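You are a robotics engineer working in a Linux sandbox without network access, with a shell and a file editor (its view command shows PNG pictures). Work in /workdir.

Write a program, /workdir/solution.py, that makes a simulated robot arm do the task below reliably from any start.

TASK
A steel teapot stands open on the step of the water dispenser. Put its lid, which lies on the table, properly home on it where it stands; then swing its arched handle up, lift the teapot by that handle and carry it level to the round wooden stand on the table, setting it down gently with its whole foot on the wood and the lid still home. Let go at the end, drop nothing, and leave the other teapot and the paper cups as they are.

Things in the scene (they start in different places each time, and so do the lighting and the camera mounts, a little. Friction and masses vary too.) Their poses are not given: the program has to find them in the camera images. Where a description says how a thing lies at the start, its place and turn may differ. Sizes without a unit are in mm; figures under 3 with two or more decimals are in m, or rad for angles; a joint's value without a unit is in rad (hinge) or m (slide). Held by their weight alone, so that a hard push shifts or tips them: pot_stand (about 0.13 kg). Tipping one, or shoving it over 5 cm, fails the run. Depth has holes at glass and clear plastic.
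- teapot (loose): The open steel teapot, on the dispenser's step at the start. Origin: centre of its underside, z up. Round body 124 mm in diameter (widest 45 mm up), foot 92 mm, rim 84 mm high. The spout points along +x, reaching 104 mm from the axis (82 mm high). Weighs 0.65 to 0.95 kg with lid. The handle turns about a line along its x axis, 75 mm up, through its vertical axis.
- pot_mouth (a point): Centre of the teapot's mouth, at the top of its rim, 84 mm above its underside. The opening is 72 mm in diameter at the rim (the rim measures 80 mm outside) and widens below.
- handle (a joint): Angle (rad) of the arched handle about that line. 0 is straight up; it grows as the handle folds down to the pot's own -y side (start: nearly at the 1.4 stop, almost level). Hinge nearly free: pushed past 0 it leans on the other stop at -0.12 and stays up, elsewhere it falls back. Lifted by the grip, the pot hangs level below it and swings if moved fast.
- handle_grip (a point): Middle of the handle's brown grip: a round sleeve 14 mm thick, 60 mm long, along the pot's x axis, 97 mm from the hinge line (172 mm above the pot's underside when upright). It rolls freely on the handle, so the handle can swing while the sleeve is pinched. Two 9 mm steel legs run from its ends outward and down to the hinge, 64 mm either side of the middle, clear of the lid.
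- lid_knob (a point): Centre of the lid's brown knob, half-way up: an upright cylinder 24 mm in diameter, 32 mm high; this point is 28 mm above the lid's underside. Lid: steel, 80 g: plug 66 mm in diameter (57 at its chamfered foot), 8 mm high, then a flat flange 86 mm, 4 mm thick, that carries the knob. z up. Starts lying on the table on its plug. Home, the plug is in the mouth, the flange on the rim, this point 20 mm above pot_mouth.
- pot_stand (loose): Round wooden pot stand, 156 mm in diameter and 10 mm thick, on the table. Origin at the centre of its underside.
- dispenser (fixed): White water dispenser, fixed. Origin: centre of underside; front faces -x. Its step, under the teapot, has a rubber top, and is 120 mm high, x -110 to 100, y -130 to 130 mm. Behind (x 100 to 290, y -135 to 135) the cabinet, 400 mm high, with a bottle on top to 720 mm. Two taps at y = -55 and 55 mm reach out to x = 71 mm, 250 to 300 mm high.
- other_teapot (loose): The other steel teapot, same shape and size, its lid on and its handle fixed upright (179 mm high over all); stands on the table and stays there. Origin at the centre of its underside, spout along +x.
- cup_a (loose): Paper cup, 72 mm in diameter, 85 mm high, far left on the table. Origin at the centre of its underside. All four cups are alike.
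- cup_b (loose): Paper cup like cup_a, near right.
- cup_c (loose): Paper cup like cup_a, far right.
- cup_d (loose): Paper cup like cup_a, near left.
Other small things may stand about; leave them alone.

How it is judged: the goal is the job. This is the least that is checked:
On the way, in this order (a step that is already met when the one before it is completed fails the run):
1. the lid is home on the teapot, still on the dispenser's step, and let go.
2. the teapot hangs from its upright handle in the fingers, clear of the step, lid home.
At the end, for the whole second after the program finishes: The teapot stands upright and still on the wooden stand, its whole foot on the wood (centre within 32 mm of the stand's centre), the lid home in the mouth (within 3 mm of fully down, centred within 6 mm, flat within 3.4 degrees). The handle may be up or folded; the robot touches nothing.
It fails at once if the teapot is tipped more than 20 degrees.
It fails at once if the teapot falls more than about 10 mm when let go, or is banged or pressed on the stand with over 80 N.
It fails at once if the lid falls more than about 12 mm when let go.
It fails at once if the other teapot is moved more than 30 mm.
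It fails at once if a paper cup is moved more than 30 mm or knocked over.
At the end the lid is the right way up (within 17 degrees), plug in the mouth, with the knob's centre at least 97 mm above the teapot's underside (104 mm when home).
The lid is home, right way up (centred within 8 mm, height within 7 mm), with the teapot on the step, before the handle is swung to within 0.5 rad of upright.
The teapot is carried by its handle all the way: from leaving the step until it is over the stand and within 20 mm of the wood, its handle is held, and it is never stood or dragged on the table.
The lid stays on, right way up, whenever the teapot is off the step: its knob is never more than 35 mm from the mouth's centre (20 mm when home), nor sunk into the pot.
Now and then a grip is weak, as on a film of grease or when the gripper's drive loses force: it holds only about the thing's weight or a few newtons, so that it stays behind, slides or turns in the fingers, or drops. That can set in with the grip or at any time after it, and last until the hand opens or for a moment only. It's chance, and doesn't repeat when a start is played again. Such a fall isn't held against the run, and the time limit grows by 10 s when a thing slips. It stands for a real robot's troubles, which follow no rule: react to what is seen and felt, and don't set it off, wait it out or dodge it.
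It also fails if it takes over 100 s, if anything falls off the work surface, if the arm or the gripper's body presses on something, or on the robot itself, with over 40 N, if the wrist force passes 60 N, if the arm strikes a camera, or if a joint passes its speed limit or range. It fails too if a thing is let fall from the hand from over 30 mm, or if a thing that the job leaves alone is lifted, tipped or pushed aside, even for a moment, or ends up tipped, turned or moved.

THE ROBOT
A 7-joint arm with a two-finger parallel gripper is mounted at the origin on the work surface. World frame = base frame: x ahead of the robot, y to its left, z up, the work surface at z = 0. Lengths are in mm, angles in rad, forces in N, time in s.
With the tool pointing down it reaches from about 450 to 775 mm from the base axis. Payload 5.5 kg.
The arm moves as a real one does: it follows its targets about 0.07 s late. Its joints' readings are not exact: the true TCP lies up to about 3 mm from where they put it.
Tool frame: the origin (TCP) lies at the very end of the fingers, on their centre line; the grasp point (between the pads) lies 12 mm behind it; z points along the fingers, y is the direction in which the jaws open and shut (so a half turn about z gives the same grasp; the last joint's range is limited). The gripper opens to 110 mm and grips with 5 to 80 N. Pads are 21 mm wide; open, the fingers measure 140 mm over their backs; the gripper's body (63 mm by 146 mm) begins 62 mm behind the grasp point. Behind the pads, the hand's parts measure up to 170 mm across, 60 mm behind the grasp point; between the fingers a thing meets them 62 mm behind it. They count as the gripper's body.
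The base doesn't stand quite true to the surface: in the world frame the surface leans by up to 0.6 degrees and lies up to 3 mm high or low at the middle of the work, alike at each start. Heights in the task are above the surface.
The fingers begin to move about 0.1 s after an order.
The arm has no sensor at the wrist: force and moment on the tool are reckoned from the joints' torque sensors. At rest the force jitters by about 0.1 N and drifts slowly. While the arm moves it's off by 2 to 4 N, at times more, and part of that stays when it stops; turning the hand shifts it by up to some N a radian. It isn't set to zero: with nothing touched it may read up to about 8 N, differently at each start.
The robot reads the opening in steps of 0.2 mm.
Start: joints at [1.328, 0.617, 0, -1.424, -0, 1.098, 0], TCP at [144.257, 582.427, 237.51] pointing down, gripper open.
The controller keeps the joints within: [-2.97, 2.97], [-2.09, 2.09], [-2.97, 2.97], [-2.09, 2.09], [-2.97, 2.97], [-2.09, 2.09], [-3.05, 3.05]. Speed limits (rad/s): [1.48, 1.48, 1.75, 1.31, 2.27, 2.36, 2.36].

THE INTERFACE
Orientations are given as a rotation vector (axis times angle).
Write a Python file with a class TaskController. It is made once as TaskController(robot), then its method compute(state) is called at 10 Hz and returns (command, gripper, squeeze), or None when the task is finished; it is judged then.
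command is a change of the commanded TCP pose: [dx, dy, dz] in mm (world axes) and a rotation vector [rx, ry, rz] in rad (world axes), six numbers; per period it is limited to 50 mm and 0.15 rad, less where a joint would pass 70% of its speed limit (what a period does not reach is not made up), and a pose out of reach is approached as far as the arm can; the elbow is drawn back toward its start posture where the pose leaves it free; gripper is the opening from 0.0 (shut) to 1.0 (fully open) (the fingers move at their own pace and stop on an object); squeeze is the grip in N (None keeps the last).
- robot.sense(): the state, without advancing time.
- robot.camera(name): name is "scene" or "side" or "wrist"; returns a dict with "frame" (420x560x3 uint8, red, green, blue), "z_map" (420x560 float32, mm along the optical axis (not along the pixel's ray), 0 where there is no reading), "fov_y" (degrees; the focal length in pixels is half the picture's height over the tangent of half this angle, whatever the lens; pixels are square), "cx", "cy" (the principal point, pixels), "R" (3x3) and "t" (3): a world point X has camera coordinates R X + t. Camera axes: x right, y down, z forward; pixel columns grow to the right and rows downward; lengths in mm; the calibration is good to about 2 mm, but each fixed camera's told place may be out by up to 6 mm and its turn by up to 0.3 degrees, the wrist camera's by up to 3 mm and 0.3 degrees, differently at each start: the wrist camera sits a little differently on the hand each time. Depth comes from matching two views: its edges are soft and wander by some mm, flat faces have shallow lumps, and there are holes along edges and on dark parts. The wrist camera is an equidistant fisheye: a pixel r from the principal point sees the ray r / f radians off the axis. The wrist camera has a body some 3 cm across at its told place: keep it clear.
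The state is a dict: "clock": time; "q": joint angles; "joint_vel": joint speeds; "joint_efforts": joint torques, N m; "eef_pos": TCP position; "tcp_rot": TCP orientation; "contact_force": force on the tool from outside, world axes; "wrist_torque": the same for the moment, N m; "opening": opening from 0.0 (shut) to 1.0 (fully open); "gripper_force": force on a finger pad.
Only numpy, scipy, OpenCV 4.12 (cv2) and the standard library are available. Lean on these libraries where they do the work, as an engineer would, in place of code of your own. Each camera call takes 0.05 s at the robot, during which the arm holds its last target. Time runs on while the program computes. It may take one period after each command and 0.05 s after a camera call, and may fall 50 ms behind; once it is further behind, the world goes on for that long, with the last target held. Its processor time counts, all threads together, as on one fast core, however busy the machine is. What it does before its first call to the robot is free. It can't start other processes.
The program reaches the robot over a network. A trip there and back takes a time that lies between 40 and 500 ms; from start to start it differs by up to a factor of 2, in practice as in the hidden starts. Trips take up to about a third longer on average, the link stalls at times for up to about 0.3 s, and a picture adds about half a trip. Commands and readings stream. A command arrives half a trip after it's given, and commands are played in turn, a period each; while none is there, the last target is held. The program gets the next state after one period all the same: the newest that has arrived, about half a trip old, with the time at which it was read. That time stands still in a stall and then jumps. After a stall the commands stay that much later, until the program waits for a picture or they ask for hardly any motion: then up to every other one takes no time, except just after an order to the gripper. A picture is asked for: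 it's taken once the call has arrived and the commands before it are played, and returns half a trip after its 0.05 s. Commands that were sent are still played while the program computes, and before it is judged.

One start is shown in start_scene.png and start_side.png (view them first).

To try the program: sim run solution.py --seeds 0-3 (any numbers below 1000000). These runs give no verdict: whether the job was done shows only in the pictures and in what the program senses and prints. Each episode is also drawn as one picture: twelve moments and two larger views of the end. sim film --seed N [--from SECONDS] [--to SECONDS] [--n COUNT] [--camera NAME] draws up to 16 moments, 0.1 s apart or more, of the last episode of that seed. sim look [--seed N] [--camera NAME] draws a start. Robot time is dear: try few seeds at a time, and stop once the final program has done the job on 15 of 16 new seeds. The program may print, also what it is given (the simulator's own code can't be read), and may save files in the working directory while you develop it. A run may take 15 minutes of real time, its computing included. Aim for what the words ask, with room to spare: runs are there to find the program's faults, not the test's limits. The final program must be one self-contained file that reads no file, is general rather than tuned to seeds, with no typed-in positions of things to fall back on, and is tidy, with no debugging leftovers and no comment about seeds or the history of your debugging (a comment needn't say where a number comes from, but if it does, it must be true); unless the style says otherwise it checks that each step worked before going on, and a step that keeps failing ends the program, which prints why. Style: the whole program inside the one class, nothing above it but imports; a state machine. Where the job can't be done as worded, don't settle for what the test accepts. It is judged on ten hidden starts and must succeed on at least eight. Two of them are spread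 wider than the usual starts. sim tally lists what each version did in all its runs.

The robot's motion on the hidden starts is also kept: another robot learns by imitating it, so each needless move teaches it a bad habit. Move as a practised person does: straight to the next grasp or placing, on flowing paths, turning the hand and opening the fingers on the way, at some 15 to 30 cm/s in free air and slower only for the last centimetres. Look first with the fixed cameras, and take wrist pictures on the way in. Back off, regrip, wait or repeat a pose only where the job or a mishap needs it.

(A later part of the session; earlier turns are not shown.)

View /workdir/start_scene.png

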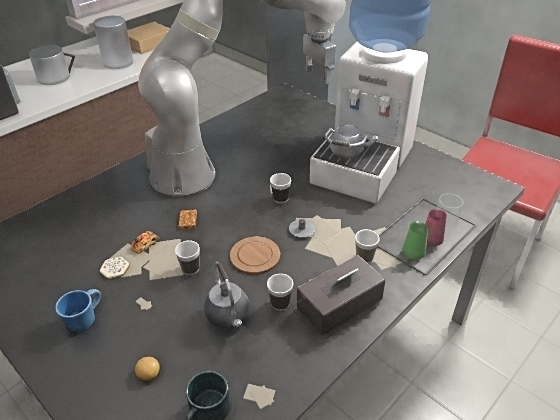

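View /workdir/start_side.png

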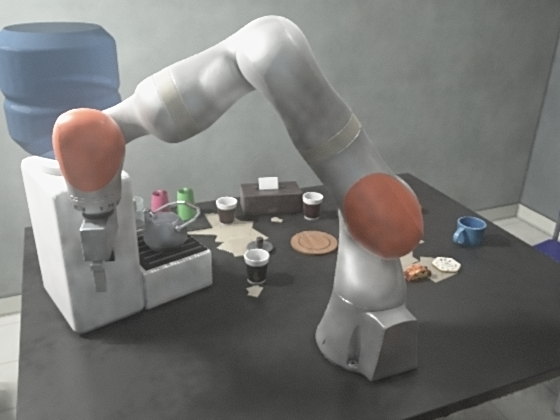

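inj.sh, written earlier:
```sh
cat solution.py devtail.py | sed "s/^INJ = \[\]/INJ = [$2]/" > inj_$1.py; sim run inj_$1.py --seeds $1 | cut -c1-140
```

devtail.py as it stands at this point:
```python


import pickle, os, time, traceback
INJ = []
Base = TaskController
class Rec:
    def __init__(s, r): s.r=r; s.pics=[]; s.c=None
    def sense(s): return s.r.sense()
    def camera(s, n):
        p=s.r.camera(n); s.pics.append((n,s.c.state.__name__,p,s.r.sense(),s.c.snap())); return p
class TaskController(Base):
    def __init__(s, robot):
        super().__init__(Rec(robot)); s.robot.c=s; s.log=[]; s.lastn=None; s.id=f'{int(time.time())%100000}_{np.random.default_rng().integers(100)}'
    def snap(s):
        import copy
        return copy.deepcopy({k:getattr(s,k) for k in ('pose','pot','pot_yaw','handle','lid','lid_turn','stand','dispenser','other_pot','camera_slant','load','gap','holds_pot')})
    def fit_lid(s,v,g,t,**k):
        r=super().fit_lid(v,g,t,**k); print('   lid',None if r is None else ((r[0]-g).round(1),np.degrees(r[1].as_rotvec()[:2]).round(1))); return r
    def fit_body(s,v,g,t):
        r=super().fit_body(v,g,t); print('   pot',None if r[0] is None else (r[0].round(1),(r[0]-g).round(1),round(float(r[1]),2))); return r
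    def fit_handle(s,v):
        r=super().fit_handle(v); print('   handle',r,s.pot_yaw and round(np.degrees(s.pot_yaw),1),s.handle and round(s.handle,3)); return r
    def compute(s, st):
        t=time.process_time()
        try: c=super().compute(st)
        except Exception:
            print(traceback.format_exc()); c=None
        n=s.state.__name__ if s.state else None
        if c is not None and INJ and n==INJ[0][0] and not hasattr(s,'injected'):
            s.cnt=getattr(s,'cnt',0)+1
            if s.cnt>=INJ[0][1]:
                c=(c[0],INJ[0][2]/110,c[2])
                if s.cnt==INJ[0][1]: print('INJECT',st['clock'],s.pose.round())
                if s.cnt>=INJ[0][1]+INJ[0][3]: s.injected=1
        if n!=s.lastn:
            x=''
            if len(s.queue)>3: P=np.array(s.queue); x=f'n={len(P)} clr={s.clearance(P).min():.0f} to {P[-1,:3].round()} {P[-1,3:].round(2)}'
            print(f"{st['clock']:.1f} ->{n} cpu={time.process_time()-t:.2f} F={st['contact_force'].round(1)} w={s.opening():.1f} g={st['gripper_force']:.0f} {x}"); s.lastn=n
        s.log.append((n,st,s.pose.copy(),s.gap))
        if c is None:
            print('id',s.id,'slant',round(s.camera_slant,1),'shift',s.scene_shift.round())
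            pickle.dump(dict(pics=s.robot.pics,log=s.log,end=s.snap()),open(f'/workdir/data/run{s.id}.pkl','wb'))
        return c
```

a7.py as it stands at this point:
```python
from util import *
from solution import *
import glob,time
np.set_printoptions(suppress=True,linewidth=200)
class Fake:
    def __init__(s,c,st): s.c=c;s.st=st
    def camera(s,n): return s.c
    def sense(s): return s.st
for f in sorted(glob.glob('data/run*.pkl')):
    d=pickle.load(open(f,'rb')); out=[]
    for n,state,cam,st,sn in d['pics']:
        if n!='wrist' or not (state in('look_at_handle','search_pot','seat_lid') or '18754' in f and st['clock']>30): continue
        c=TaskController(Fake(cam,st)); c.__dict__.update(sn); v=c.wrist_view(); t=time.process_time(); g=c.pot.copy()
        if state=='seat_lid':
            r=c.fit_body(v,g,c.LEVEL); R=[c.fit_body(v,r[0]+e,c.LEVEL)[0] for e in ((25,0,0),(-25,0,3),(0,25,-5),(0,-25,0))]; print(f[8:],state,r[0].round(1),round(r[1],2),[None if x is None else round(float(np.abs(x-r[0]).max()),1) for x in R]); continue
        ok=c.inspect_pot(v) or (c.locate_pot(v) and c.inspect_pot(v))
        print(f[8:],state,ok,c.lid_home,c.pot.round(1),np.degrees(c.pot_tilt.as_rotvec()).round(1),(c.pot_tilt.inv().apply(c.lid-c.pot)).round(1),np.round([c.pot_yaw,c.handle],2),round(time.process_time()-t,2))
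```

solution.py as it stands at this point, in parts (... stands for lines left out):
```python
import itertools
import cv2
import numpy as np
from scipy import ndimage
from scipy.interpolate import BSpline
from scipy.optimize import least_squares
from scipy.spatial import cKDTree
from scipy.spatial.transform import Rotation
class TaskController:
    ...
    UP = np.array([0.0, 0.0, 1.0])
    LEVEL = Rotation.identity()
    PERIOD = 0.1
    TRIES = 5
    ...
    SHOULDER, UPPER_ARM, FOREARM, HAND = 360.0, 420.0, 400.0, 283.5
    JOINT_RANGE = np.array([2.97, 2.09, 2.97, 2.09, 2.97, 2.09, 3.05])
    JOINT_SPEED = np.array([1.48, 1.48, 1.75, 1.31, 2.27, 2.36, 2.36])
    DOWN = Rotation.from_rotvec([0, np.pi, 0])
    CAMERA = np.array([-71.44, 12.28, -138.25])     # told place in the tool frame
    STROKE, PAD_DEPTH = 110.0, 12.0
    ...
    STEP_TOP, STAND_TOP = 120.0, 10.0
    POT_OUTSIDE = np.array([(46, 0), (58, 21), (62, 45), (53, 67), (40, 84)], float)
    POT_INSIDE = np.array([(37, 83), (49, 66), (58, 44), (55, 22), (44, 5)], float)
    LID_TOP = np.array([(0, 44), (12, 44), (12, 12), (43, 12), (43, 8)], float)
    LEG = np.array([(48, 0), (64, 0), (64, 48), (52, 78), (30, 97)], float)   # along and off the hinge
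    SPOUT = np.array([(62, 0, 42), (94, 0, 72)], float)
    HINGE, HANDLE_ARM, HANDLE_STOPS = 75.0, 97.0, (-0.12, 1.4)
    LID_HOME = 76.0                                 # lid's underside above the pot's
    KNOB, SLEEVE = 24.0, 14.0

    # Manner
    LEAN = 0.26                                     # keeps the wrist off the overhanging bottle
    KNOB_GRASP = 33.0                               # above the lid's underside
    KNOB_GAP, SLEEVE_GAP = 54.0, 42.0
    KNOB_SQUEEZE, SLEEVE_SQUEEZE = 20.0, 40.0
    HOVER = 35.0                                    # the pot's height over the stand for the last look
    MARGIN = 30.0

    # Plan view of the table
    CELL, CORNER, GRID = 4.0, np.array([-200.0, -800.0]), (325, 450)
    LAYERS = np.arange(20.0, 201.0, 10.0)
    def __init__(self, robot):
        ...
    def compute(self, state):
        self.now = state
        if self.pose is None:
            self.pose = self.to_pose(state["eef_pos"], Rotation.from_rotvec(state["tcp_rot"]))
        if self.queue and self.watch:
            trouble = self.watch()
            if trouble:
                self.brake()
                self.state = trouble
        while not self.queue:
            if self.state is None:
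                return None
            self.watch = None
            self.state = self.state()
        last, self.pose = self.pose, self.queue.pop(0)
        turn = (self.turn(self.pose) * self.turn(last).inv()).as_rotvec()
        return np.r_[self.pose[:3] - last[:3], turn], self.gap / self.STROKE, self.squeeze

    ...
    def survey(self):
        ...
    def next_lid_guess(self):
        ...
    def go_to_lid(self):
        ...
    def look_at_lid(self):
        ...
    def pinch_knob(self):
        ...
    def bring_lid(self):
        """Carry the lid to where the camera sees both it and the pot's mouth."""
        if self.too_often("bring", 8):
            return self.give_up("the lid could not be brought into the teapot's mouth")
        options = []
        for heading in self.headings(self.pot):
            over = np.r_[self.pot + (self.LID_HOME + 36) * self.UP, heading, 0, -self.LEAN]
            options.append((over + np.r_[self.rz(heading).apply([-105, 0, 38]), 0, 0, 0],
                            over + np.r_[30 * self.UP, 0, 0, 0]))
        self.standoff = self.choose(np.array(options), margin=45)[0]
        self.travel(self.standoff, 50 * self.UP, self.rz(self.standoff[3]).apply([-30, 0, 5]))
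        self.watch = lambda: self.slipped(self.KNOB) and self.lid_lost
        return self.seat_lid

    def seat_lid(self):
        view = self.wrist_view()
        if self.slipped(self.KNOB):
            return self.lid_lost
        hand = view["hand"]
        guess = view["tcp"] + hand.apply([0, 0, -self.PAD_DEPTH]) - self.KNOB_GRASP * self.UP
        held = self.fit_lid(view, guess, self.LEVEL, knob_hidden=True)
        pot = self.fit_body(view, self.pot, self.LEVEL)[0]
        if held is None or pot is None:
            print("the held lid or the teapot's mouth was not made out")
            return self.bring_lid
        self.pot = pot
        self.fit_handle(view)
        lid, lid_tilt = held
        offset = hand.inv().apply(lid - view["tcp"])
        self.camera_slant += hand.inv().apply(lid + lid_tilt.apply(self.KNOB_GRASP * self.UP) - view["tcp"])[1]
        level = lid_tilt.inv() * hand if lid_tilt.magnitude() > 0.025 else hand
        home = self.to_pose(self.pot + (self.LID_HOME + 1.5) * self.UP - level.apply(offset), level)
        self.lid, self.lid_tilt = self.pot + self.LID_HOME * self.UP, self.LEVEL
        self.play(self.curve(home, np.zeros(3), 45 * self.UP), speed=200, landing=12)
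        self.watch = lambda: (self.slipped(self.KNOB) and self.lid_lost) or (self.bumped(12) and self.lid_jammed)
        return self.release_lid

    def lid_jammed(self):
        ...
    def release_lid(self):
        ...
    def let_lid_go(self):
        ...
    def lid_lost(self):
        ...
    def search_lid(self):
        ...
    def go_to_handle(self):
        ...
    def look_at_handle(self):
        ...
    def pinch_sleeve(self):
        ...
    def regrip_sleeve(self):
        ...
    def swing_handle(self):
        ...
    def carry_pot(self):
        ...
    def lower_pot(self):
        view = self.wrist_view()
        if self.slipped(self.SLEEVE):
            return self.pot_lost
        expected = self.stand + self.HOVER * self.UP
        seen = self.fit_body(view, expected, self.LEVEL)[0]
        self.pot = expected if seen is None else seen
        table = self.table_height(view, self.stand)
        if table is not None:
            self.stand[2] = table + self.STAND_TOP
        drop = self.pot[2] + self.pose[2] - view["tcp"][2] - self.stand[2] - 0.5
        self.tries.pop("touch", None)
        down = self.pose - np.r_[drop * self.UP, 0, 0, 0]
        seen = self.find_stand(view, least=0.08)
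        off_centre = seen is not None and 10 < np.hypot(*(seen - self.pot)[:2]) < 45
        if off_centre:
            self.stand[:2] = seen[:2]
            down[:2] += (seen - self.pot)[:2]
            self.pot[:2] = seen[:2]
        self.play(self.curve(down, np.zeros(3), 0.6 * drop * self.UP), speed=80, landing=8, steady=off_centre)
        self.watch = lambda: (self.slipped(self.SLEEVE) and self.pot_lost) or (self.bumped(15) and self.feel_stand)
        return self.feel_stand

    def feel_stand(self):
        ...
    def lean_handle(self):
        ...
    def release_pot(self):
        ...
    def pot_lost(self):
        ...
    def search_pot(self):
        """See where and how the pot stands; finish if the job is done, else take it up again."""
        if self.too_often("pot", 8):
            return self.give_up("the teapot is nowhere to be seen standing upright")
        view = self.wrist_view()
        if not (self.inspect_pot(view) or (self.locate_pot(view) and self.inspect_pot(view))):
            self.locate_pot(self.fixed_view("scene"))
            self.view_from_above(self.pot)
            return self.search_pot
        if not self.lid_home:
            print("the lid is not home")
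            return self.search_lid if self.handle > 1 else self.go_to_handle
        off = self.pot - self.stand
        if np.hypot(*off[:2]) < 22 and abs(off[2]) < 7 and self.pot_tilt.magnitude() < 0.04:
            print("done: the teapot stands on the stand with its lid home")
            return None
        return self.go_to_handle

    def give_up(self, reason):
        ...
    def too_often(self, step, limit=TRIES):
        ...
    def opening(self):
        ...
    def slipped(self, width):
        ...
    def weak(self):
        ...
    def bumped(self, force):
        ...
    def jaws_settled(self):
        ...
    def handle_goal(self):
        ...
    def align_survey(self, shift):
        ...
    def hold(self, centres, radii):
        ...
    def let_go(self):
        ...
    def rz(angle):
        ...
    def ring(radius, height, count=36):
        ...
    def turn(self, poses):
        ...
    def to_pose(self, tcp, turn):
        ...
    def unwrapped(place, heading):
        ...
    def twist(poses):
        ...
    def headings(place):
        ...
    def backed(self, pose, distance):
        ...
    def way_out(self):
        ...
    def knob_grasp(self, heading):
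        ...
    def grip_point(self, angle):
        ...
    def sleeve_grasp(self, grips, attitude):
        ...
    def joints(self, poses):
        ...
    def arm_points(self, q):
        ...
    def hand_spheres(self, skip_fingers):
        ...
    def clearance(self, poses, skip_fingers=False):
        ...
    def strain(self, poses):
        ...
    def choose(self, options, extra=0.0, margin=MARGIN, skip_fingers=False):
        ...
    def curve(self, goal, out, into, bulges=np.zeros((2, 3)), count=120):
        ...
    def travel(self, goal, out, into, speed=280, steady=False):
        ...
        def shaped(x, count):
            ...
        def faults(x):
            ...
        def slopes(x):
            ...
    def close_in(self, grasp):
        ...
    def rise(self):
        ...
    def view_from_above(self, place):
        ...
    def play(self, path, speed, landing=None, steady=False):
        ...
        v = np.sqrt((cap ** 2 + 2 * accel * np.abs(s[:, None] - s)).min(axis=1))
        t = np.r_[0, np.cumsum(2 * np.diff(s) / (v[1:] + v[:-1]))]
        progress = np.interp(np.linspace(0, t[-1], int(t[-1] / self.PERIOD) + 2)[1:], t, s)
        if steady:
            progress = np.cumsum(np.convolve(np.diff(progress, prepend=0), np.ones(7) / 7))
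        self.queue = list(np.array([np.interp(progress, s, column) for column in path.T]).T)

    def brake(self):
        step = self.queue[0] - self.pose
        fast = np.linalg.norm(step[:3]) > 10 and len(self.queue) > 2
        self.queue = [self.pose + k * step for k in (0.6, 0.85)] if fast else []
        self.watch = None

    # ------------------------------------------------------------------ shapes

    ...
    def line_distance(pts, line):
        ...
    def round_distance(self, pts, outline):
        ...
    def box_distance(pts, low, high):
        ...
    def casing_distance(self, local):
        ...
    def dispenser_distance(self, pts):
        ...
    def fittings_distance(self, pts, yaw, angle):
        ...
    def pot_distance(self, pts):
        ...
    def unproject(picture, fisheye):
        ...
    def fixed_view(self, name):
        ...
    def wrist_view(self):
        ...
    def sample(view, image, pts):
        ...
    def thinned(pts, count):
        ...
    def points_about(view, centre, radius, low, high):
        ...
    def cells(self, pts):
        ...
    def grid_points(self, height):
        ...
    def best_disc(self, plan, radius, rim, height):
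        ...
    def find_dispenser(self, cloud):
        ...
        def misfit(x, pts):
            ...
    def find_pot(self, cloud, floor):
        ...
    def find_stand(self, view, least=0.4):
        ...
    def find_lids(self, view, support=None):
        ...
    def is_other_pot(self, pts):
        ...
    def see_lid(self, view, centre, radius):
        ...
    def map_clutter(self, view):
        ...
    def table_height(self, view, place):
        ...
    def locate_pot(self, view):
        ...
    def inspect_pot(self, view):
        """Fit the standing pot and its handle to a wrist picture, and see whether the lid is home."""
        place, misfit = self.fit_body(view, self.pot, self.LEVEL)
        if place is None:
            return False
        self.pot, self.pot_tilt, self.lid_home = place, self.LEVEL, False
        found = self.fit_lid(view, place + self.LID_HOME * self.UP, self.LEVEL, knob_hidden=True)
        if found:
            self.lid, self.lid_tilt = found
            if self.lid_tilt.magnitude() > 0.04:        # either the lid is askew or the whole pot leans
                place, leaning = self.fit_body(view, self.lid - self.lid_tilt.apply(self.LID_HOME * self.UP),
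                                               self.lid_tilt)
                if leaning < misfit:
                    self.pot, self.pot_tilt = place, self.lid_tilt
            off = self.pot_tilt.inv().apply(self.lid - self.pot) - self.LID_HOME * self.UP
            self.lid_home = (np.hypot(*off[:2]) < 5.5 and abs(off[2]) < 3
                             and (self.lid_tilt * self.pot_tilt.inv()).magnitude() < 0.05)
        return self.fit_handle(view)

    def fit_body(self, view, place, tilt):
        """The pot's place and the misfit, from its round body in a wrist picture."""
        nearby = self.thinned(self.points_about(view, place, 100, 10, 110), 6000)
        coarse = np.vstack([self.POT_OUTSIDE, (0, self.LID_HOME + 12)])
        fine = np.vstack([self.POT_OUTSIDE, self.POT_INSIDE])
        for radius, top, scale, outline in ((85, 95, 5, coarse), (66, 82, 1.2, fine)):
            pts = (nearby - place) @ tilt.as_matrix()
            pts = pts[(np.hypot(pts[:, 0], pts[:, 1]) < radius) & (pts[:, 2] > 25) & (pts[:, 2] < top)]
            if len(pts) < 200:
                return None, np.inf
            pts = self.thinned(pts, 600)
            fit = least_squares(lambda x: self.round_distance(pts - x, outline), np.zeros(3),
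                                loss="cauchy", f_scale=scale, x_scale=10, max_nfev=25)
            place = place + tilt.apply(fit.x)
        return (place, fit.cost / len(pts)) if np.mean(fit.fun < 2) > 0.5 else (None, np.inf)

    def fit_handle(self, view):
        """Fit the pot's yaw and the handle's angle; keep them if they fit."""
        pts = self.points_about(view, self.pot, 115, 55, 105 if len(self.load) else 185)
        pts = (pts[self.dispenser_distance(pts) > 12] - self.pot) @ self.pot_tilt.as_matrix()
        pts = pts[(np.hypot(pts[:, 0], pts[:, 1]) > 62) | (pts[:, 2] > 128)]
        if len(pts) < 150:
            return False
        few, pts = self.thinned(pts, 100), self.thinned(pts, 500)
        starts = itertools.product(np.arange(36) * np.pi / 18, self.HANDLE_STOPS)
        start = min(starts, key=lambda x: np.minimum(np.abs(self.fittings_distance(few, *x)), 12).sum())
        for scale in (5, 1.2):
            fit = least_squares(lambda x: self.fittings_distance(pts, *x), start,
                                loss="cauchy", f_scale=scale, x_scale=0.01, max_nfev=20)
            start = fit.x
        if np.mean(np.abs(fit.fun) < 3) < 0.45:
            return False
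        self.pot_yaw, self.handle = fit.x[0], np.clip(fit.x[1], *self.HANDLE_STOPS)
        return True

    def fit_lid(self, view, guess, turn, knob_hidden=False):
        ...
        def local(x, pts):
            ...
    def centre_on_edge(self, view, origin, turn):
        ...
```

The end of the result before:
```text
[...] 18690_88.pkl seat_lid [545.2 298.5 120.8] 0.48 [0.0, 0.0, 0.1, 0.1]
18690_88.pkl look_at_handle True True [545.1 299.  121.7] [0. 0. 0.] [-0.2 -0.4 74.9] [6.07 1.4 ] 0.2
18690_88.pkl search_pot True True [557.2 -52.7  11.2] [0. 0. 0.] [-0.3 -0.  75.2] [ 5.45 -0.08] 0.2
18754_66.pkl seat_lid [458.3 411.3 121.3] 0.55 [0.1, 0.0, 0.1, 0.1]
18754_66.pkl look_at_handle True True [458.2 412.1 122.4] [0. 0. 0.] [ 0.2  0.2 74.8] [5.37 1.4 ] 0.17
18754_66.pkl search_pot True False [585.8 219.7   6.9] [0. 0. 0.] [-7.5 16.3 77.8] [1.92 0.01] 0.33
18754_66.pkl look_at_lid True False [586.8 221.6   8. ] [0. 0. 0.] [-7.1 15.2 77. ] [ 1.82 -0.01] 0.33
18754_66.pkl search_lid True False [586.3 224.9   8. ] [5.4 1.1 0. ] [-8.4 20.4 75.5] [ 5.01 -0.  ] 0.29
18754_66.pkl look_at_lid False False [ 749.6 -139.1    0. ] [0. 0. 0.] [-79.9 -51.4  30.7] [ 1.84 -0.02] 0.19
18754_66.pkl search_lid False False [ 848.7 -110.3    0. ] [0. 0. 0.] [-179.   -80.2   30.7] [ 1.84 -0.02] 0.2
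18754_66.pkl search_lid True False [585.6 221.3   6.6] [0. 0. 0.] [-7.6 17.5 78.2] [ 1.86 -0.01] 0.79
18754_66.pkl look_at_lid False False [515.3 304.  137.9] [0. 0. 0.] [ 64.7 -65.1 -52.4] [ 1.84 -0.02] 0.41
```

```bash
cd /workdir; cat > a8.py <<'E'
exec(open('a7.py').read().split('for f in')[0])
d=pickle.load(open('data/run18754_66.pkl','rb')); ims=[]
for n,state,cam,st,sn in d['pics']:
    if n=='wrist' and round(st['clock'],1) in (21.5,31.3,39.9):
        c=TaskController(Fake(cam,st)); c.__dict__.update(sn); v=c.wrist_view(); c.pot=np.array([586,221,7.]); c.inspect_pot(v); print(c.lid,np.degrees(c.lid_tilt.as_rotvec()))
        for tl in (0,3,6,9,12):
            T=Rotation.from_rotvec(np.radians(tl)*np.array([-.87,-.48,0])); print(tl,c.fit_body(v,c.pot,T))
        P=c.points_about(v,c.pot,120,-20,130); L=(P-c.pot)@c.rz(c.pot_yaw).as_matrix(); L=L[abs(L[:,1])<22]
        im=np.zeros((450,720,3),np.uint8); im[np.clip(400-(L[:,2]*3).astype(int),0,449),np.clip(360+(L[:,0]*3).astype(int),0,719)]=255; ims.append(im)
cv2.imwrite('m.png',np.hstack(ims))
E
python3 a8.py
```

View /workdir/m.png

```text
[578.46493599 235.68205926  84.64701676] [5.60514506 0.83192061 0.        ]
0 (array([585.52052677, 220.75287918,   8.17556562]), np.float64(0.7237762296616145))
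3 (array([586.24666974, 219.16859401,   7.96462409]), np.float64(0.8330924112911241))
6 (array([587.30891107, 217.06492159,   7.55333893]), np.float64(0.8090510483689136))
9 (array([588.14878586, 215.5725557 ,   8.01352198]), np.float64(0.8459610898307874))
12 (array([589.03704889, 213.92949975,   8.2554663 ]), np.float64(0.8223430611986016))
[579.66599457 237.2159721   85.00124665] [5.40201753 1.00186303 0.        ]
0 (array([587.26736857, 222.98126544,   9.49266309]), np.float64(0.6818485609726274))
3 (array([587.70874536, 220.22633876,   8.14264332]), np.float64(0.7796874740162284))
6 (array([588.96582623, 220.19852758,   9.89347695]), np.float64(0.8331785054094795))
9 (array([589.56068438, 216.69825866,   8.3069857 ]), np.float64(0.7749827768003179))
12 (array([590.35042716, 215.20818014,   8.79253989]), np.float64(0.8068028659484309))
[577.81203135 238.8948931   84.71284538] [5.77882964 0.89273055 0.        ]
0 (array([583.86586269, 225.51816999,  12.31317119]), np.float64(0.948110259517686))
3 (array([584.5298405 , 223.96429846,  11.93077881]), np.float64(1.0848796584800913))
6 (array([585.40777097, 222.53867362,  11.62882936]), np.float64(1.1125783211465679))
9 (array([586.24930624, 220.42780177,  11.3661728 ]), np.float64(1.1408247831295617))
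12 (array([586.76947688, 218.47026134,  11.40521603]), np.float64(1.1273324389672377))
```

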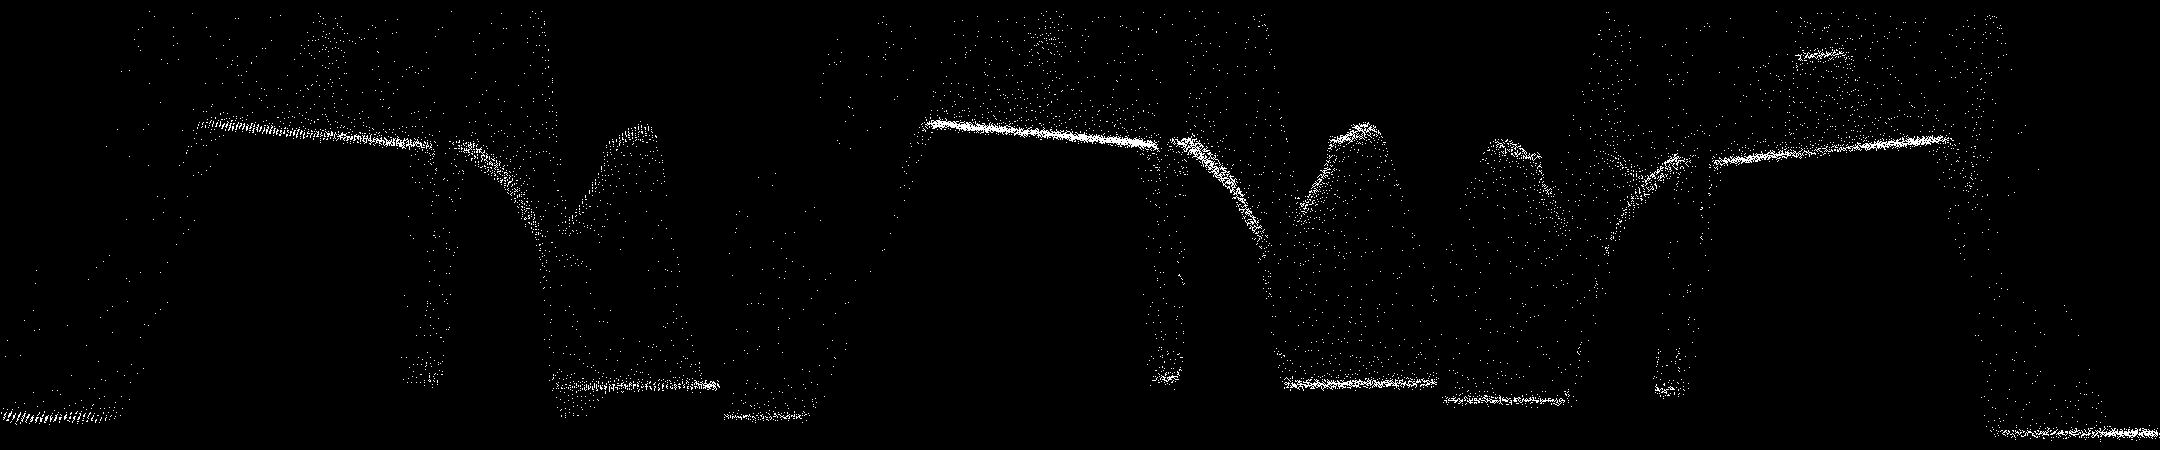

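```bash
cd /workdir; python3 - <<'E'
s=open('solution.py').read()
def rep(a,b):
    global s
    assert s.count(a)==1,a
    s=s.replace(a,b)
def between(a,b,new):
    global s
    i=s.index(a); j=s.index(b,i); s=s[:i]+new+s[j:]
rep("place, misfit = self.fit_body(view, self.pot, self.LEVEL)","place = self.fit_body(view, self.pot, self.LEVEL)")
between("                place, leaning =","            off = self.pot_tilt",'''                below = self.lid - self.lid_tilt.apply(self.LID_HOME * self.UP)
                place = self.fit_body(view, below, self.lid_tilt)
                if place is not None and np.linalg.norm(place - below) < 4.5:
                    self.pot, self.pot_tilt = place, self.lid_tilt
''')
s=s.replace("self.LEVEL)[0]","self.LEVEL)")
rep("The pot's place and the misfit, from its round body in a wrist picture.","The pot's place, from its round body in a wrist picture, or None.")
rep("return None, np.inf\n","return None\n")
rep("return (place, fit.cost / len(pts)) if np.mean(fit.fun < 2) > 0.5 else (None, np.inf)","return place if np.mean(fit.fun < 2) > 0.5 else None")
between("        for scale in (5, 1.2):\n            fit = least_squares(lambda x: self.fittings","        if np.mean(np.abs(fit.fun) < 3)",'''
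        def refine(x, scale):
            return least_squares(lambda x: self.fittings_distance(pts, *x), x,
                                 loss="cauchy", f_scale=scale, x_scale=0.01, max_nfev=20)

        yaw, angle = refine(start, 5).x
        # Near upright, only the spout tells which way round the pot stands.
        ways = [(yaw, angle), (yaw + np.pi, -angle)] if abs(angle) < 0.25 else [(yaw, angle)]
        fit = min((refine(way, 2) for way in ways), key=lambda fit: fit.cost)
''')
open('solution.py','w').write(s)
t=open('devtail.py').read()
t=t.replace("None if r[0] is None else (r[0].round(1),(r[0]-g).round(1),round(float(r[1]),2))","None if r is None else (r.round(1),(r-g).round(1))")
open('devtail.py','w').write(t)
E
sed -i "s/,'seat_lid')/)/" a7.py; python3 a7.py | grep 18754; (sh inj.sh 9 "('lower_pot',17,18,1)" > o1 & sh inj.sh 10 "('lower_pot',1,18,7)" > o2 & sh inj.sh 11 "('release_lid',7,28,1)" > o3 & wait); for f in o1 o2 o3; do head -2 $f; sed -n '/INJECT/,$p' $f; done
```

```text
18754_66.pkl look_at_handle True True [458.2 412.1 122.4] [0. 0. 0.] [ 0.2  0.2 74.8] [5.37 1.4 ] 0.21
18754_66.pkl search_pot True False [585.8 219.7   6.9] [0. 0. 0.] [-7.5 16.3 77.8] [5.   0.01] 0.4
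18754_66.pkl look_at_lid True False [586.8 221.6   8. ] [0. 0. 0.] [-7.1 15.2 77. ] [5.01 0.01] 0.37
18754_66.pkl search_lid True False [586.9 221.8   8.2] [0. 0. 0.] [-7.4 16.4 77.1] [5.01 0.  ] 0.37
18754_66.pkl look_at_lid False False [ 749.6 -139.1    0. ] [0. 0. 0.] [-79.9 -51.4  30.7] [ 1.84 -0.02] 0.19
18754_66.pkl search_lid False False [ 848.7 -110.3    0. ] [0. 0. 0.] [-179.   -80.2   30.7] [ 1.84 -0.02] 0.19
18754_66.pkl search_lid True False [583.7 225.3  12.3] [0. 0. 0.] [-5.9 13.4 72.5] [4.99 0.06] 0.35
18754_66.pkl look_at_lid False False [515.3 304.  137.9] [0. 0. 0.] [ 64.7 -65.1 -52.4] [ 1.84 -0.02] 0.45
seed 9: stopped at 0.24 s: the program stopped with an error, or used up its computing time (0.24 s)
  peaks (forces smoothed over 0.04 s; joint_speed as a share of its limit): {'wrist_N': 0.02, 'joint_speed': 0.0}
seed 10: stopped at 0.21 s: the program stopped with an error, or used up its computing time (0.21 s)
  peaks (forces smoothed over 0.04 s; joint_speed as a share of its limit): {'wrist_N': 0.02, 'joint_speed': 0.0}
seed 11: stopped at 0.33 s: the program stopped with an error, or used up its computing time (0.33 s)
  peaks (forces smoothed over 0.04 s; joint_speed as a share of its limit): {'wrist_N': 0.02, 'joint_speed': 0.0}
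```

```bash
cd /workdir; cat o1; python3 off.py 2>&1 | tail
```

```text
seed 9: stopped at 0.24 s: the program stopped with an error, or used up its computing time (0.24 s)
  peaks (forces smoothed over 0.04 s; joint_speed as a share of its limit): {'wrist_N': 0.02, 'joint_speed': 0.0}
  printed:
    Traceback (most recent call last):
      File "/workdir/inj_9.py", line 1092, in compute
        pickle.dump(dict(pics=s.robot.pics,log=s.log,end=s.snap()),open(f'/workdir/data/run{s.id}.pkl','wb'))
                                                         ~~~~~~^^
      File "/workdir/inj_9.py", line 1066, in snap
        return copy.deepcopy({k:getattr(s,k) for k in ('pose','pot','pot_yaw','handle','lid','lid_turn','stand','dispenser','other_pot','cam
                                ~~~~~~~^^^^^
    AttributeError: 'TaskController' object has no attribute 'lid_turn'. Did you mean: 'lid_tilt'?
    Traceback (most recent call last):
      File "/workdir/inj_9.py", line 1075, in compute
        try: c=super().compute(st)
               ~~~~~~~~~~~~~~~^^^^
      File "/workdir/inj_9.py", line 94, in compute
        self.state = self.state()
                     ~~~~~~~~~~^^
      File "/workdir/inj_9.py", line 105, in survey
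        scene = self.fixed_view("scene")
      File "/workdir/inj_9.py", line 735, in fixed_view
        view = self.unproject(self.robot.camera(name), False)
                              ~~~~~~~~~~~~~~~~~^^^^^^
      File "/workdir/inj_9.py", line 1060, in camera
        p=s.r.camera(n); s.pics.append((n,s.c.state.__name__,p,s.r.sense(),s.c.snap())); return p
                                                                           ~~~~~~~~^^
      File "/workdir/inj_9.py", line 1066, in snap
        return copy.deepcopy({k:getattr(s,k) for k in ('pose','pot','pot_yaw','handle','lid','lid_turn','stand','dispenser','other_pot','cam
                                ~~~~~~~^^^^^
    AttributeError: 'TaskController' object has no attribute 'lid_turn'. Did you mean: 'lid_tilt'?
    
    0.0 ->survey cpu=0.02 F=[-1.1 -0.7 -0.9] w=110.0 g=0 
    id 19012_30 slant 0.0 shift [0. 0. 0.]
1 run
7 1.0 [466. 286. 120.] [ 657.78571124 -221.4954254     0.        ] [ 472. -184.   10.] [583. 162.   0.] 0 40 6.0 [19.] 2.87 0.0
8 0.84 [561. 286. 120.] [ 599.5142325  -290.44760323    0.        ] [576. -64.  10.] [503.  74.   0.] 1 34 33.0 [32.] 2.15 0.003303646115535075
9 0.75 [452. 416. 120.] [470.17248853 -73.76860108   0.        ] [648. 120.  10.] [ 611. -337.    0.] 0 44 10.0 [56.] -0.5 0.0033332699923608877
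10 0.77 [540. 360. 120.] [ 643.65684193 -289.44291019    0.        ] [480.  52.  10.] [669. 180.   0.] 1 32 29.0 [25.] 0.46 0.0
11 0.72 [504. 361. 120.] [ 328.19615252 -142.37854606    0.        ] [476. 140.  10.] [ 499. -144.    0.] 0 37 37.0 [29.] 0.32 0.0021425992492897783
Traceback (most recent call last):
  File "/workdir/off.py", line 23, in <module>
    if n[0]=='p': print(n,c.fit_pot(v,d['pot']),c.pot.round(1),c.fit_handle(v),c.pot_yaw,c.handle,c.fit_lid(v,c.pot+76*c.UP,Rotation.identity()),c.find_pot(v['pts'][v['ok']][::4],120))
                          ^^^^^^^^^
AttributeError: 'TaskController' object has no attribute 'fit_pot'. Did you mean: 'find_pot'?
```

```bash
cd /workdir; sed -i "s/'lid_turn'/'lid_tilt','pot_tilt'/" devtail.py; wc -l solution.py; grep -o "    def [a-z_]*" solution.py | sort | uniq -d; (sh inj.sh 9 "('lower_pot',17,18,1)" > o1 & sh inj.sh 10 "('lower_pot',1,18,7)" > o2 & sh inj.sh 11 "('release_lid',7,28,1)" > o3 & wait); for f in o1 o2 o3; do head -2 $f; sed -n '/INJECT/,$p' $f; done
```

```text
1050 solution.py
seed 9: ran (46.61 s, 1.95 s of it while the program computed)
  peaks (forces smoothed over 0.04 s; joint_speed as a share of its limit): {'wrist_N': 9.37, 'joint_speed': 0.53}
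    INJECT 19.3333 [580. 231. 292.   2.   0.  -0.]
    19.8 ->pot_lost cpu=0.00 F=[-2.1  0.6 -1.4] w=7.8 g=0 
    the teapot's handle is not held
    20.0 ->release_pot cpu=0.00 F=[-0.9 -1.4 -2.1] w=0.5 g=0 
    20.4 ->search_pot cpu=0.00 F=[-2.5  0.6 -1.1] w=37.3 g=0 n=6 clr=261 to [634. 140. 325.] [ 1.65  0.   -0.15]
       pot None
       pot (array([584.6, 222.9,   2.5]), array([0.3, 1.4, 2.5]))
       lid (array([11.1, 12.1,  4.2]), array([ 10.4, -10.9]))
       pot (array([593.8, 232.4,  11. ]), array([-16.2, -16.2,   1.7]))
       handle True 274.1 -0.026
    the lid is not home
    21.1 ->look_at_handle cpu=0.66 F=[-2.3  0.5 -7.7] w=42.1 g=0 n=15 clr=57 to [570. 222. 233.] [ 1.64 -0.28 -0.  ]
       pot (array([583.8, 223.9,   2.3]), array([-0.8,  1.1, -0.3]))
       lid (array([12.5, 11.7,  4.5]), array([ 10.8, -11.3]))
       pot (array([592. , 233.2,   8.4]), array([-19.2, -16.5,  -1.1]))
       handle True 274.9 -0.03
    23.4 ->pinch_sleeve cpu=0.30 F=[-2.8 -0.4 -2.6] w=42.1 g=0 n=8 clr=9 to [591. 225. 161.] [ 1.66 -0.28  0.  ]
    25.1 ->release_pot cpu=0.00 F=[-3.5 -0.1 -1.3] w=13.1 g=40 n=10 clr=-6 to [498. 217. 100.] [ 1.66 -0.28  0.  ]
    26.6 ->search_pot cpu=0.00 F=[-0.2  0.3 -0.8] w=37.7 g=0 n=6 clr=10 to [478. 215. 167.] [ 1.66 -0.28  0.  ]
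       pot (array([583. , 224.4,   1.5]), array([-0.8,  0.4, -0.8]))
       lid (array([11.8, 11.8,  4.9]), array([ 10.5, -11.1]))
       pot (array([590.4, 233.2,   7.2]), array([-18.9, -16.8,  -1.8]))
       handle True 275.1 1.4
    the lid is not home
       lid (array([ 1.8,  4.1, -1.6]), array([ 10.6, -11.2]))
       pot (array([583.1, 224.4,   1.6]), array([0.1, 0. , 0. ]))
       lid (array([11.6, 12. ,  4.9]), array([ 10.5, -11.2]))
       pot (array([588.2, 234.5,   3.9]), array([-21.2, -15.7,  -5.2]))
       handle True 274.9 1.4
    27.3 ->look_at_lid cpu=0.99 F=[-2.3 -1.  -0.2] w=42.1 g=0 n=16 clr=78 to [558. 195. 195.] [ 0.97 -0.06 -0.52]
       lid (array([ 4.8,  1.3, -1.8]), array([ 10.5, -11.4]))
    29.9 ->pinch_knob cpu=0.12 F=[-3.3 -2.8 -1.9] w=53.9 g=0 n=9 clr=8 to [593. 234. 103.] [ 0.96 -0.06 -0.52]
    31.6 ->seat_lid cpu=0.23 F=[-4.2 -2.2  1.2] w=23.5 g=20 n=14 clr=-6 to [562. 122. 152.] [ 1.37  0.   -0.26]
       lid (array([-0.3, -1.1, -0.1]), array([-2.1,  0.3]))
       pot (array([583.4, 222.7,   1.6]), array([ 0.3, -1.7,  0.1]))
       handle True 275.3 1.4
    33.1 ->release_lid cpu=0.25 F=[-1.6 -4.  -2.5] w=23.5 g=14 n=15 clr=-8 to [584. 226. 101.] [ 1.37  0.   -0.3 ]
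    35.4 ->look_at_handle cpu=0.17 F=[-2.9 -1.3 -1.4] w=33.9 g=0 n=11 clr=4 to [488. 214. 154.] [1.66 0.   0.  ]
       pot (array([584.6, 223.4,   3. ]), array([1.2, 0.6, 1.4]))
       lid (array([-0.7, -0.1, -0.8]), array([ 0. , -0.3]))
       handle True 274.6 1.4
    36.6 ->pinch_sleeve cpu=0.23 F=[-4.7  1.6 -3.2] w=42.1 g=0 n=8 clr=9 to [489. 216.  80.] [1.65 0.   0.  ]
    38.4 ->carry_pot cpu=0.00 F=[-2.1 -0.8 -1.9] w=13.1 g=40 n=11 clr=-11 to [585. 223. 162.] [1.65 0.   0.  ]
    39.6 ->lower_pot cpu=0.21 F=[-0.9 -0.4 -9.1] w=13.1 g=40 n=19 clr=53 to [654. 117. 204.] [1.38 0.   0.  ]
       pot (array([651.9, 117.1,  45.2]), array([-2.6,  0.6,  0.2]))
    41.6 ->feel_stand cpu=0.17 F=[ -1.4  -1.5 -10.6] w=13.1 g=40 n=8 clr=52 to [654. 116. 173.] [1.38 0.   0.  ]
    43.4 ->release_pot cpu=0.00 F=[-0.6  0.3 -4.1] w=13.1 g=40 
    44.1 ->search_pot cpu=0.00 F=[-1.5 -0.6 -3.1] w=39.9 g=0 n=6 clr=8 to [662. 115. 242.] [1.38 0.   0.  ]
       pot (array([655.6, 116. ,  12.9]), array([ 3.8, -1.2, -0.6]))
       lid (array([-0.2,  0. , -0.2]), array([-0. , -0.4]))
       handle True 259.2 -0.069
    done: the teapot stands on the stand with its lid home
    44.8 ->None cpu=0.30 F=[-0.8 -0.6 -2.2] w=42.1 g=0 
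    id 19037_3 slant -1.4 shift [ 6. -3.  0.]
seed 9 drawn, picture: /workdir/pics/film_31_9.png
1 run
seed 10: ran (28.97 s, 1.08 s of it while the program computed)
  peaks (forces smoothed over 0.04 s; joint_speed as a share of its limit): {'wrist_N': 9.88, 'joint_speed': 0.51}
    INJECT 14.7167 [527. 358. 280.   0.   0.   0.]
    14.7 ->lower_pot cpu=0.12 F=[ 1.3  4.7 -2.2] w=13.1 g=40 n=28 clr=2 to [468.  51. 205.] [0.1  0.28 0.  ]
    15.9 ->pot_lost cpu=0.00 F=[2.9 8.  3.2] w=6.6 g=0 
    the teapot's handle is not held
    16.1 ->release_pot cpu=0.00 F=[0.6 7.5 2.9] w=0.5 g=0 
    16.6 ->search_pot cpu=0.00 F=[2.1 7.6 3.4] w=37.3 g=0 n=6 clr=91 to [511. 218. 385.] [0.34 0.28 0.  ]
       pot (array([527.7, 351.9, 119.6]), array([-1. , -2.5, -0.2]))
       lid (array([-0.5,  0.7, -1. ]), array([-0.1, -0.3]))
       handle True 28.7 -0.054
    17.3 ->look_at_handle cpu=0.42 F=[0.9 6.3 3.1] w=42.1 g=0 n=13 clr=40 to [533. 342. 350.] [ 0.5   0.28 -0.  ]
       pot (array([528.9, 351.6, 120.1]), array([ 1.2, -0.3,  0.5]))
       lid (array([-1. ,  1. , -0.7]), array([ 0.2, -0. ]))
       handle True 28.3 -0.054
    19.2 ->pinch_sleeve cpu=0.24 F=[1.1 5.9 3.5] w=42.1 g=0 n=8 clr=9 to [525. 360. 278.] [0.49 0.28 0.  ]
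    20.9 ->carry_pot cpu=0.00 F=[0.7 5.3 3.7] w=13.1 g=40 
    21.1 ->lower_pot cpu=0.12 F=[-0.1  6.   2.3] w=13.1 g=40 n=28 clr=2 to [468.  51. 205.] [0.1  0.28 0.  ]
       pot (array([467.5,  51.5,  45.6]), array([-1.1,  4.8,  0.6]))
    24.0 ->feel_stand cpu=0.15 F=[ 1.9  7.7 -4. ] w=13.1 g=40 n=9 clr=38 to [468.  51. 168.] [0.1  0.28 0.  ]
    25.7 ->release_pot cpu=0.00 F=[1.1 6.  0.3] w=13.1 g=40 
    26.5 ->search_pot cpu=0.01 F=[3.1 4.1 2.6] w=41.9 g=0 n=6 clr=6 to [469.  39. 235.] [0.1  0.28 0.  ]
       pot (array([468.2,  48.3,   8.9]), array([ 0.7, -3.2,  0.2]))
       lid (array([-0.8,  1.1, -0.7]), array([ 0.2, -0. ]))
       handle True 5.6 -0.069
    done: the teapot stands on the stand with its lid home
    27.2 ->None cpu=0.25 F=[2.1 6.1 2.8] w=42.1 g=0 
    id 19037_48 slant 1.6 shift [-11.  -5.  -0.]
seed 10 drawn, picture: /workdir/pics/film_30_10.png
1 run
seed 11: stopped at 10.34 s: the force at the wrist passed 60 N (10.34 s, 0.47 s of it while the program computed)
  peaks (forces smoothed over 0.04 s; joint_speed as a share of its limit): {'wrist_N': 65.46, 'joint_speed': 0.48}
    INJECT 9.7083 [505. 360. 261.   1.  -0.  -0.]
seed 11 drawn, picture: /workdir/pics/film_29_11.png
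1 run
```

```bash
cd /workdir; python3 - <<'E'
s=open('solution.py').read()
def rep(a,b):
    global s
    assert s.count(a)==1,a
    s=s.replace(a,b)
rep("KNOB_SQUEEZE, SLEEVE_SQUEEZE = 20.0, 40.0","KNOB_SQUEEZE, SLEEVE_SQUEEZE = 14.0, 40.0")
rep("self.pot + (self.LID_HOME + 36) * self.UP","self.pot + (self.LID_HOME + 22) * self.UP")
rep("apply([-105, 0, 38])","apply([-105, 0, 48])")
rep("over + np.r_[30 * self.UP, 0, 0, 0]))","over + np.r_[44 * self.UP, 0, 0, 0]))")
rep('''        self.play(self.curve(home, np.zeros(3), 45 * self.UP), speed=200, landing=12)
''','''        # Coming in low keeps a slipping knob between the pads, not under the fingertips.
        self.play(self.curve(home, np.zeros(3), 21 * self.UP), speed=160, landing=12)
''')
rep('''        fast = np.linalg.norm(step[:3]) > 10 and len(self.queue) > 2
''','''        fast = np.hypot(*step[:2]) > 17 and len(self.queue) > 2
''')
rep('''    def brake(self):
''','''    def brake(self):
        """Drop the queued motion; a fast sideways move is run out over two periods."""
''')
open('solution.py','w').write(s)
E
python3 -c "
from solution import *
np.set_printoptions(suppress=True,linewidth=200)
c=TaskController(None); c.pose=np.array([500-105,300,220+48,0,0,-.26]); g=np.array([500,300,221.5,0,0,-.26]); c.play(c.curve(g,np.zeros(3),21*c.UP),160,12); P=np.array(c.queue); print((500-P[:,0]).round(1)); print((P[:,2]-220).round(1))"
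(sh inj.sh 11 "('release_lid',7,28,1)" > o1 & sh inj.sh 12 "('release_lid',9,28,1)" > o2 & sh inj.sh 13 "('feel_stand',1,18,1)" > o3 & wait); for f in o1 o2 o3; do head -2 $f; sed -n '/INJECT/,$p' $f; done
```

```text
[102.3  94.1  80.6  65.6  50.6  35.5  20.8   9.7   2.9   0.5   0.1   0.    0.    0.    0. ]
[47.3 45.4 42.1 38.4 34.8 31.1 27.4 23.3 18.4 13.   8.7  5.7  3.5  2.3  1.5]
seed 11: ran (26.95 s, 0.85 s of it while the program computed)
  peaks (forces smoothed over 0.04 s; joint_speed as a share of its limit): {'wrist_N': 28.51, 'joint_speed': 0.51}
    INJECT 9.7083 [499. 344. 246.   1.  -0.  -0.]
    the lid caught on the way in
    10.3 ->seat_lid cpu=0.28 F=[-6.6 -2.3 20.7] w=23.1 g=14 n=17 clr=-3 to [575. 288. 264.] [ 2.23 -0.   -0.26]
       lid (array([  8.4, -10.2,  -5.9]), array([-10.2,  -8.5]))
       pot (array([512.7, 371.5, 118.3]), array([2.2, 0.8, 0.2]))
       handle True 308.1 1.4
    12.1 ->release_lid cpu=0.25 F=[ 1.4 -1.  -1.9] w=23.5 g=14 n=14 clr=-8 to [507. 379. 226.] [ 2.23  0.01 -0.49]
    14.5 ->look_at_handle cpu=0.17 F=[-1.1  0.6 -0.5] w=37.9 g=0 n=13 clr=5 to [443. 305. 270.] [ 2.24  0.   -0.15]
       pot (array([513.2, 371.5, 120.6]), array([0.4, 0. , 2.3]))
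       lid (array([-0.6, -0.8, -1.1]), array([-0.1, -0.5]))
       handle True 307.7 1.4
    15.9 ->pinch_sleeve cpu=0.22 F=[-1.   2.1 -2.2] w=42.1 g=0 n=8 clr=9 to [436. 315. 198.] [ 2.23  0.   -0.15]
    17.8 ->carry_pot cpu=0.00 F=[-0.   1.2 -1.2] w=13.1 g=40 n=11 clr=-11 to [512. 373. 280.] [ 2.23  0.   -0.15]
    18.9 ->lower_pot cpu=0.10 F=[-3.6  2.5 -5. ] w=13.1 g=40 n=24 clr=3 to [477. 146. 204.] [ 1.89  0.   -0.15]
       pot (array([481.1, 145. ,  44.7]), array([ 3. ,  1.1, -0.3]))
    21.4 ->feel_stand cpu=0.13 F=[-0.9  0.8 -9. ] w=13.1 g=40 n=9 clr=65 to [477. 146. 169.] [ 1.89  0.   -0.15]
    23.5 ->release_pot cpu=0.00 F=[-2.   1.1 -0.8] w=13.1 g=40 
    24.3 ->search_pot cpu=0.00 F=[-2.2  1.3 -1.3] w=39.0 g=0 n=6 clr=7 to [488. 138. 237.] [ 1.89  0.   -0.15]
       pot (array([479. , 143.7,   8.9]), array([-2.1, -1.3, -0.2]))
       lid (array([-0.4, -0.9, -0.1]), array([-0.1, -0.6]))
       handle True 288.7 -0.071
    done: the teapot stands on the stand with its lid home
    25.0 ->None cpu=0.26 F=[-1.5  0.4 -2.3] w=42.1 g=0 
    id 19231_26 slant -1.3 shift [ 2.  4. -0.]
seed 11 drawn, picture: /workdir/pics/film_32_11.png
1 run
seed 12: ran (37.01 s, 1.29 s of it while the program computed)
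  peaks (forces smoothed over 0.04 s; joint_speed as a share of its limit): {'wrist_N': 26.29, 'joint_speed': 0.53}
    INJECT 8.9667 [539. 432. 240.   1.  -0.  -0.]
    the lid caught on the way in
    9.5 ->seat_lid cpu=0.30 F=[-3.1 -0.6 27.2] w=23.3 g=14 n=24 clr=-5 to [622. 367. 269.] [ 2.48  0.   -0.26]
       lid (array([-1.8,  1.5, -5.7]), array([ 0. , -0.1]))
       pot (array([541. , 431.4, 123.1]), array([ 1. , -0.9, -0. ]))
       handle True 322.9 1.397
    12.0 ->release_lid cpu=0.19 F=[ 2.9  2.7 -2. ] w=23.5 g=14 n=14 clr=-7 to [540. 432. 228.] [ 2.48  0.   -0.26]
    14.1 ->look_at_handle cpu=0.16 F=[2.  2.8 1.6] w=35.0 g=0 n=16 clr=5 to [485. 343. 275.] [ 2.49 -0.15 -0.15]
       pot (array([540.1, 431.3, 123.9]), array([-0.9, -0.1,  0.8]))
       lid (array([-0.6, -1.4, -1.3]), array([-0.3, -0.3]))
       handle True 322.5 1.4
    15.8 ->pinch_sleeve cpu=0.21 F=[ 2.7  3.5 -0.8] w=42.1 g=0 n=8 clr=9 to [481. 358. 202.] [ 2.49 -0.15 -0.15]
    17.4 ->carry_pot cpu=0.00 F=[ 2.   4.8 -0.8] w=13.1 g=40 n=11 clr=-13 to [540. 434. 283.] [ 2.49 -0.15 -0.15]
    18.6 ->lower_pot cpu=0.14 F=[ 1.8  3.1 -3.1] w=13.1 g=40 n=48 clr=6 to [ 550. -349.  204.] [ 1.23 -0.15 -0.15]
       pot (array([ 546. , -349.3,   45.5]), array([-0.8,  0.5,  0.5]))
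    23.5 ->feel_stand cpu=0.14 F=[ 1.1  3.8 -8. ] w=13.1 g=40 n=8 clr=49 to [ 549. -348.  173.] [ 1.23 -0.15 -0.15]
    25.3 ->release_pot cpu=0.00 F=[ 0.2  3.8 -2.5] w=13.1 g=40 
    26.1 ->search_pot cpu=0.00 F=[-0.5  5.6 -0.6] w=40.3 g=0 n=6 clr=9 to [ 544. -358.  240.] [ 1.23 -0.15 -0.15]
       pot (array([ 547.5, -351. ,   16.4]), array([ 1.5, -1.6,  2.7]))
       lid (array([-1.4,  1.1, -3.2]), array([-0.3, -0. ]))
       handle True 251.3 -0.086
    the lid is not home
    26.8 ->look_at_handle cpu=0.46 F=[ 0.5  3.9 -1.2] w=42.1 g=0 n=11 clr=57 to [ 539. -348.  247.] [ 1.24 -0.28 -0.  ]
       pot (array([ 546.5, -349.6,   14. ]), array([-1. ,  1.4, -2.4]))
       lid (array([-0.5,  0.5, -1.2]), array([-0.1,  0.1]))
       handle True 250.9 -0.083
    28.4 ->pinch_sleeve cpu=0.19 F=[ 0.8  3.4 -0.7] w=42.1 g=0 n=8 clr=9 to [ 558. -353.  172.] [ 1.24 -0.28  0.  ]
    30.1 ->carry_pot cpu=0.00 F=[ 1.2  3.8 -0.6] w=13.1 g=40 
    30.4 ->lower_pot cpu=0.19 F=[ 2.1  2.3 -4.3] w=13.1 g=40 n=16 clr=49 to [ 551. -351.  208.] [ 1.23 -0.28  0.  ]
       pot (array([ 547.5, -349. ,   49.3]), array([0.6, 0.9, 0.6]))
    32.1 ->feel_stand cpu=0.13 F=[ 1.8  4.1 -6. ] w=13.1 g=40 n=9 clr=49 to [ 550. -351.  173.] [ 1.23 -0.28 -0.  ]
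    33.9 ->release_pot cpu=0.00 F=[ 2.4  4.1 -2.2] w=13.1 g=40 
    34.6 ->search_pot cpu=0.00 F=[ 0.4  3.1 -1.6] w=39.5 g=0 n=6 clr=10 to [ 540. -347.  239.] [ 1.23 -0.28 -0.  ]
       pot (array([ 547. , -349.9,   14. ]), array([-0.5, -0.9,  0.5]))
       lid (array([-0.3,  0.5, -1.2]), array([-0.2, -0. ]))
       handle True 250.8 -0.082
    done: the teapot stands on the stand with its lid home
    35.3 ->None cpu=0.23 F=[ 0.9  2.6 -0.5] w=42.1 g=0 
    id 19232_67 slant -0.4 shift [-17.  10.   0.]
seed 12 drawn, picture: /workdir/pics/film_33_12.png
1 run
seed 13: ran (30.94 s, 1.23 s of it while the program computed)
  peaks (forces smoothed over 0.04 s; joint_speed as a share of its limit): {'wrist_N': 8.91, 'joint_speed': 0.53}
    INJECT 17.575 [679.  20. 203.   2.   0.  -0.]
    17.6 ->feel_stand cpu=0.14 F=[-0.9  5.4 -6. ] w=13.1 g=40 n=15 clr=49 to [688.  15. 174.] [ 1.83  0.   -0.  ]
    the teapot's handle is not held
    18.7 ->release_pot cpu=0.00 F=[-1.   5.3  2.5] w=2.0 g=0 
    19.1 ->search_pot cpu=0.00 F=[-1.2  4.7  2.1] w=34.2 g=0 n=6 clr=8 to [687.  16. 263.] [ 1.83  0.   -0.  ]
       pot (array([664.4,  22.6,  17.3]), array([-23.6,   6.6, -27.2]))
       lid (array([ 0.2, -0.7, -3.5]), array([-0.2, -0.2]))
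       handle True 282.9 -0.07
    the lid is not home
    19.8 ->look_at_handle cpu=0.52 F=[-0.7  4.7  1.4] w=42.1 g=0 n=14 clr=57 to [655.  20. 248.] [ 1.8  -0.28  0.  ]
       pot (array([667.7,  22.7,  15.3]), array([ 3.3,  0.1, -2.1]))
       lid (array([-3.9,  0.1, -2.1]), array([-0.2, -0.3]))
       handle True 283.7 0.005
    21.9 ->pinch_sleeve cpu=0.24 F=[3.1 5.2 5.7] w=42.1 g=0 n=8 clr=9 to [671.  24. 174.] [ 1.81 -0.28  0.  ]
    24.0 ->carry_pot cpu=0.00 F=[-2.4  4.7  1.5] w=13.1 g=40 
    24.1 ->lower_pot cpu=0.23 F=[-2.5  4.5  1.4] w=13.1 g=40 n=16 clr=55 to [692.  17. 209.] [ 1.82 -0.28  0.  ]
       pot (array([685.7,  16. ,  49.1]), array([-2.3, -0. , -0.5]))
    25.8 ->feel_stand cpu=0.15 F=[-0.7  5.  -5.7] w=13.1 g=40 n=9 clr=49 to [691.  17. 174.] [ 1.82 -0.28 -0.  ]
    27.8 ->release_pot cpu=0.00 F=[-1.   6.7 -0.1] w=13.1 g=40 
    28.5 ->search_pot cpu=0.00 F=[-3.8  3.7  0.6] w=38.4 g=0 n=6 clr=8 to [681.  14. 241.] [ 1.82 -0.28 -0.  ]
       pot (array([689.6,  16.7,  14.2]), array([3.9, 0.7, 0.1]))
       lid (array([-3.2,  0.2, -0.8]), array([-0.3, -0.2]))
       handle True 464.2 0.067
    done: the teapot stands on the stand with its lid home
    29.2 ->None cpu=0.21 F=[-1.3  5.5  0.8] w=42.1 g=0 
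    id 19232_70 slant -2.2 shift [-9.  8.  0.]
seed 13 drawn, picture: /workdir/pics/film_34_13.png
1 run
```

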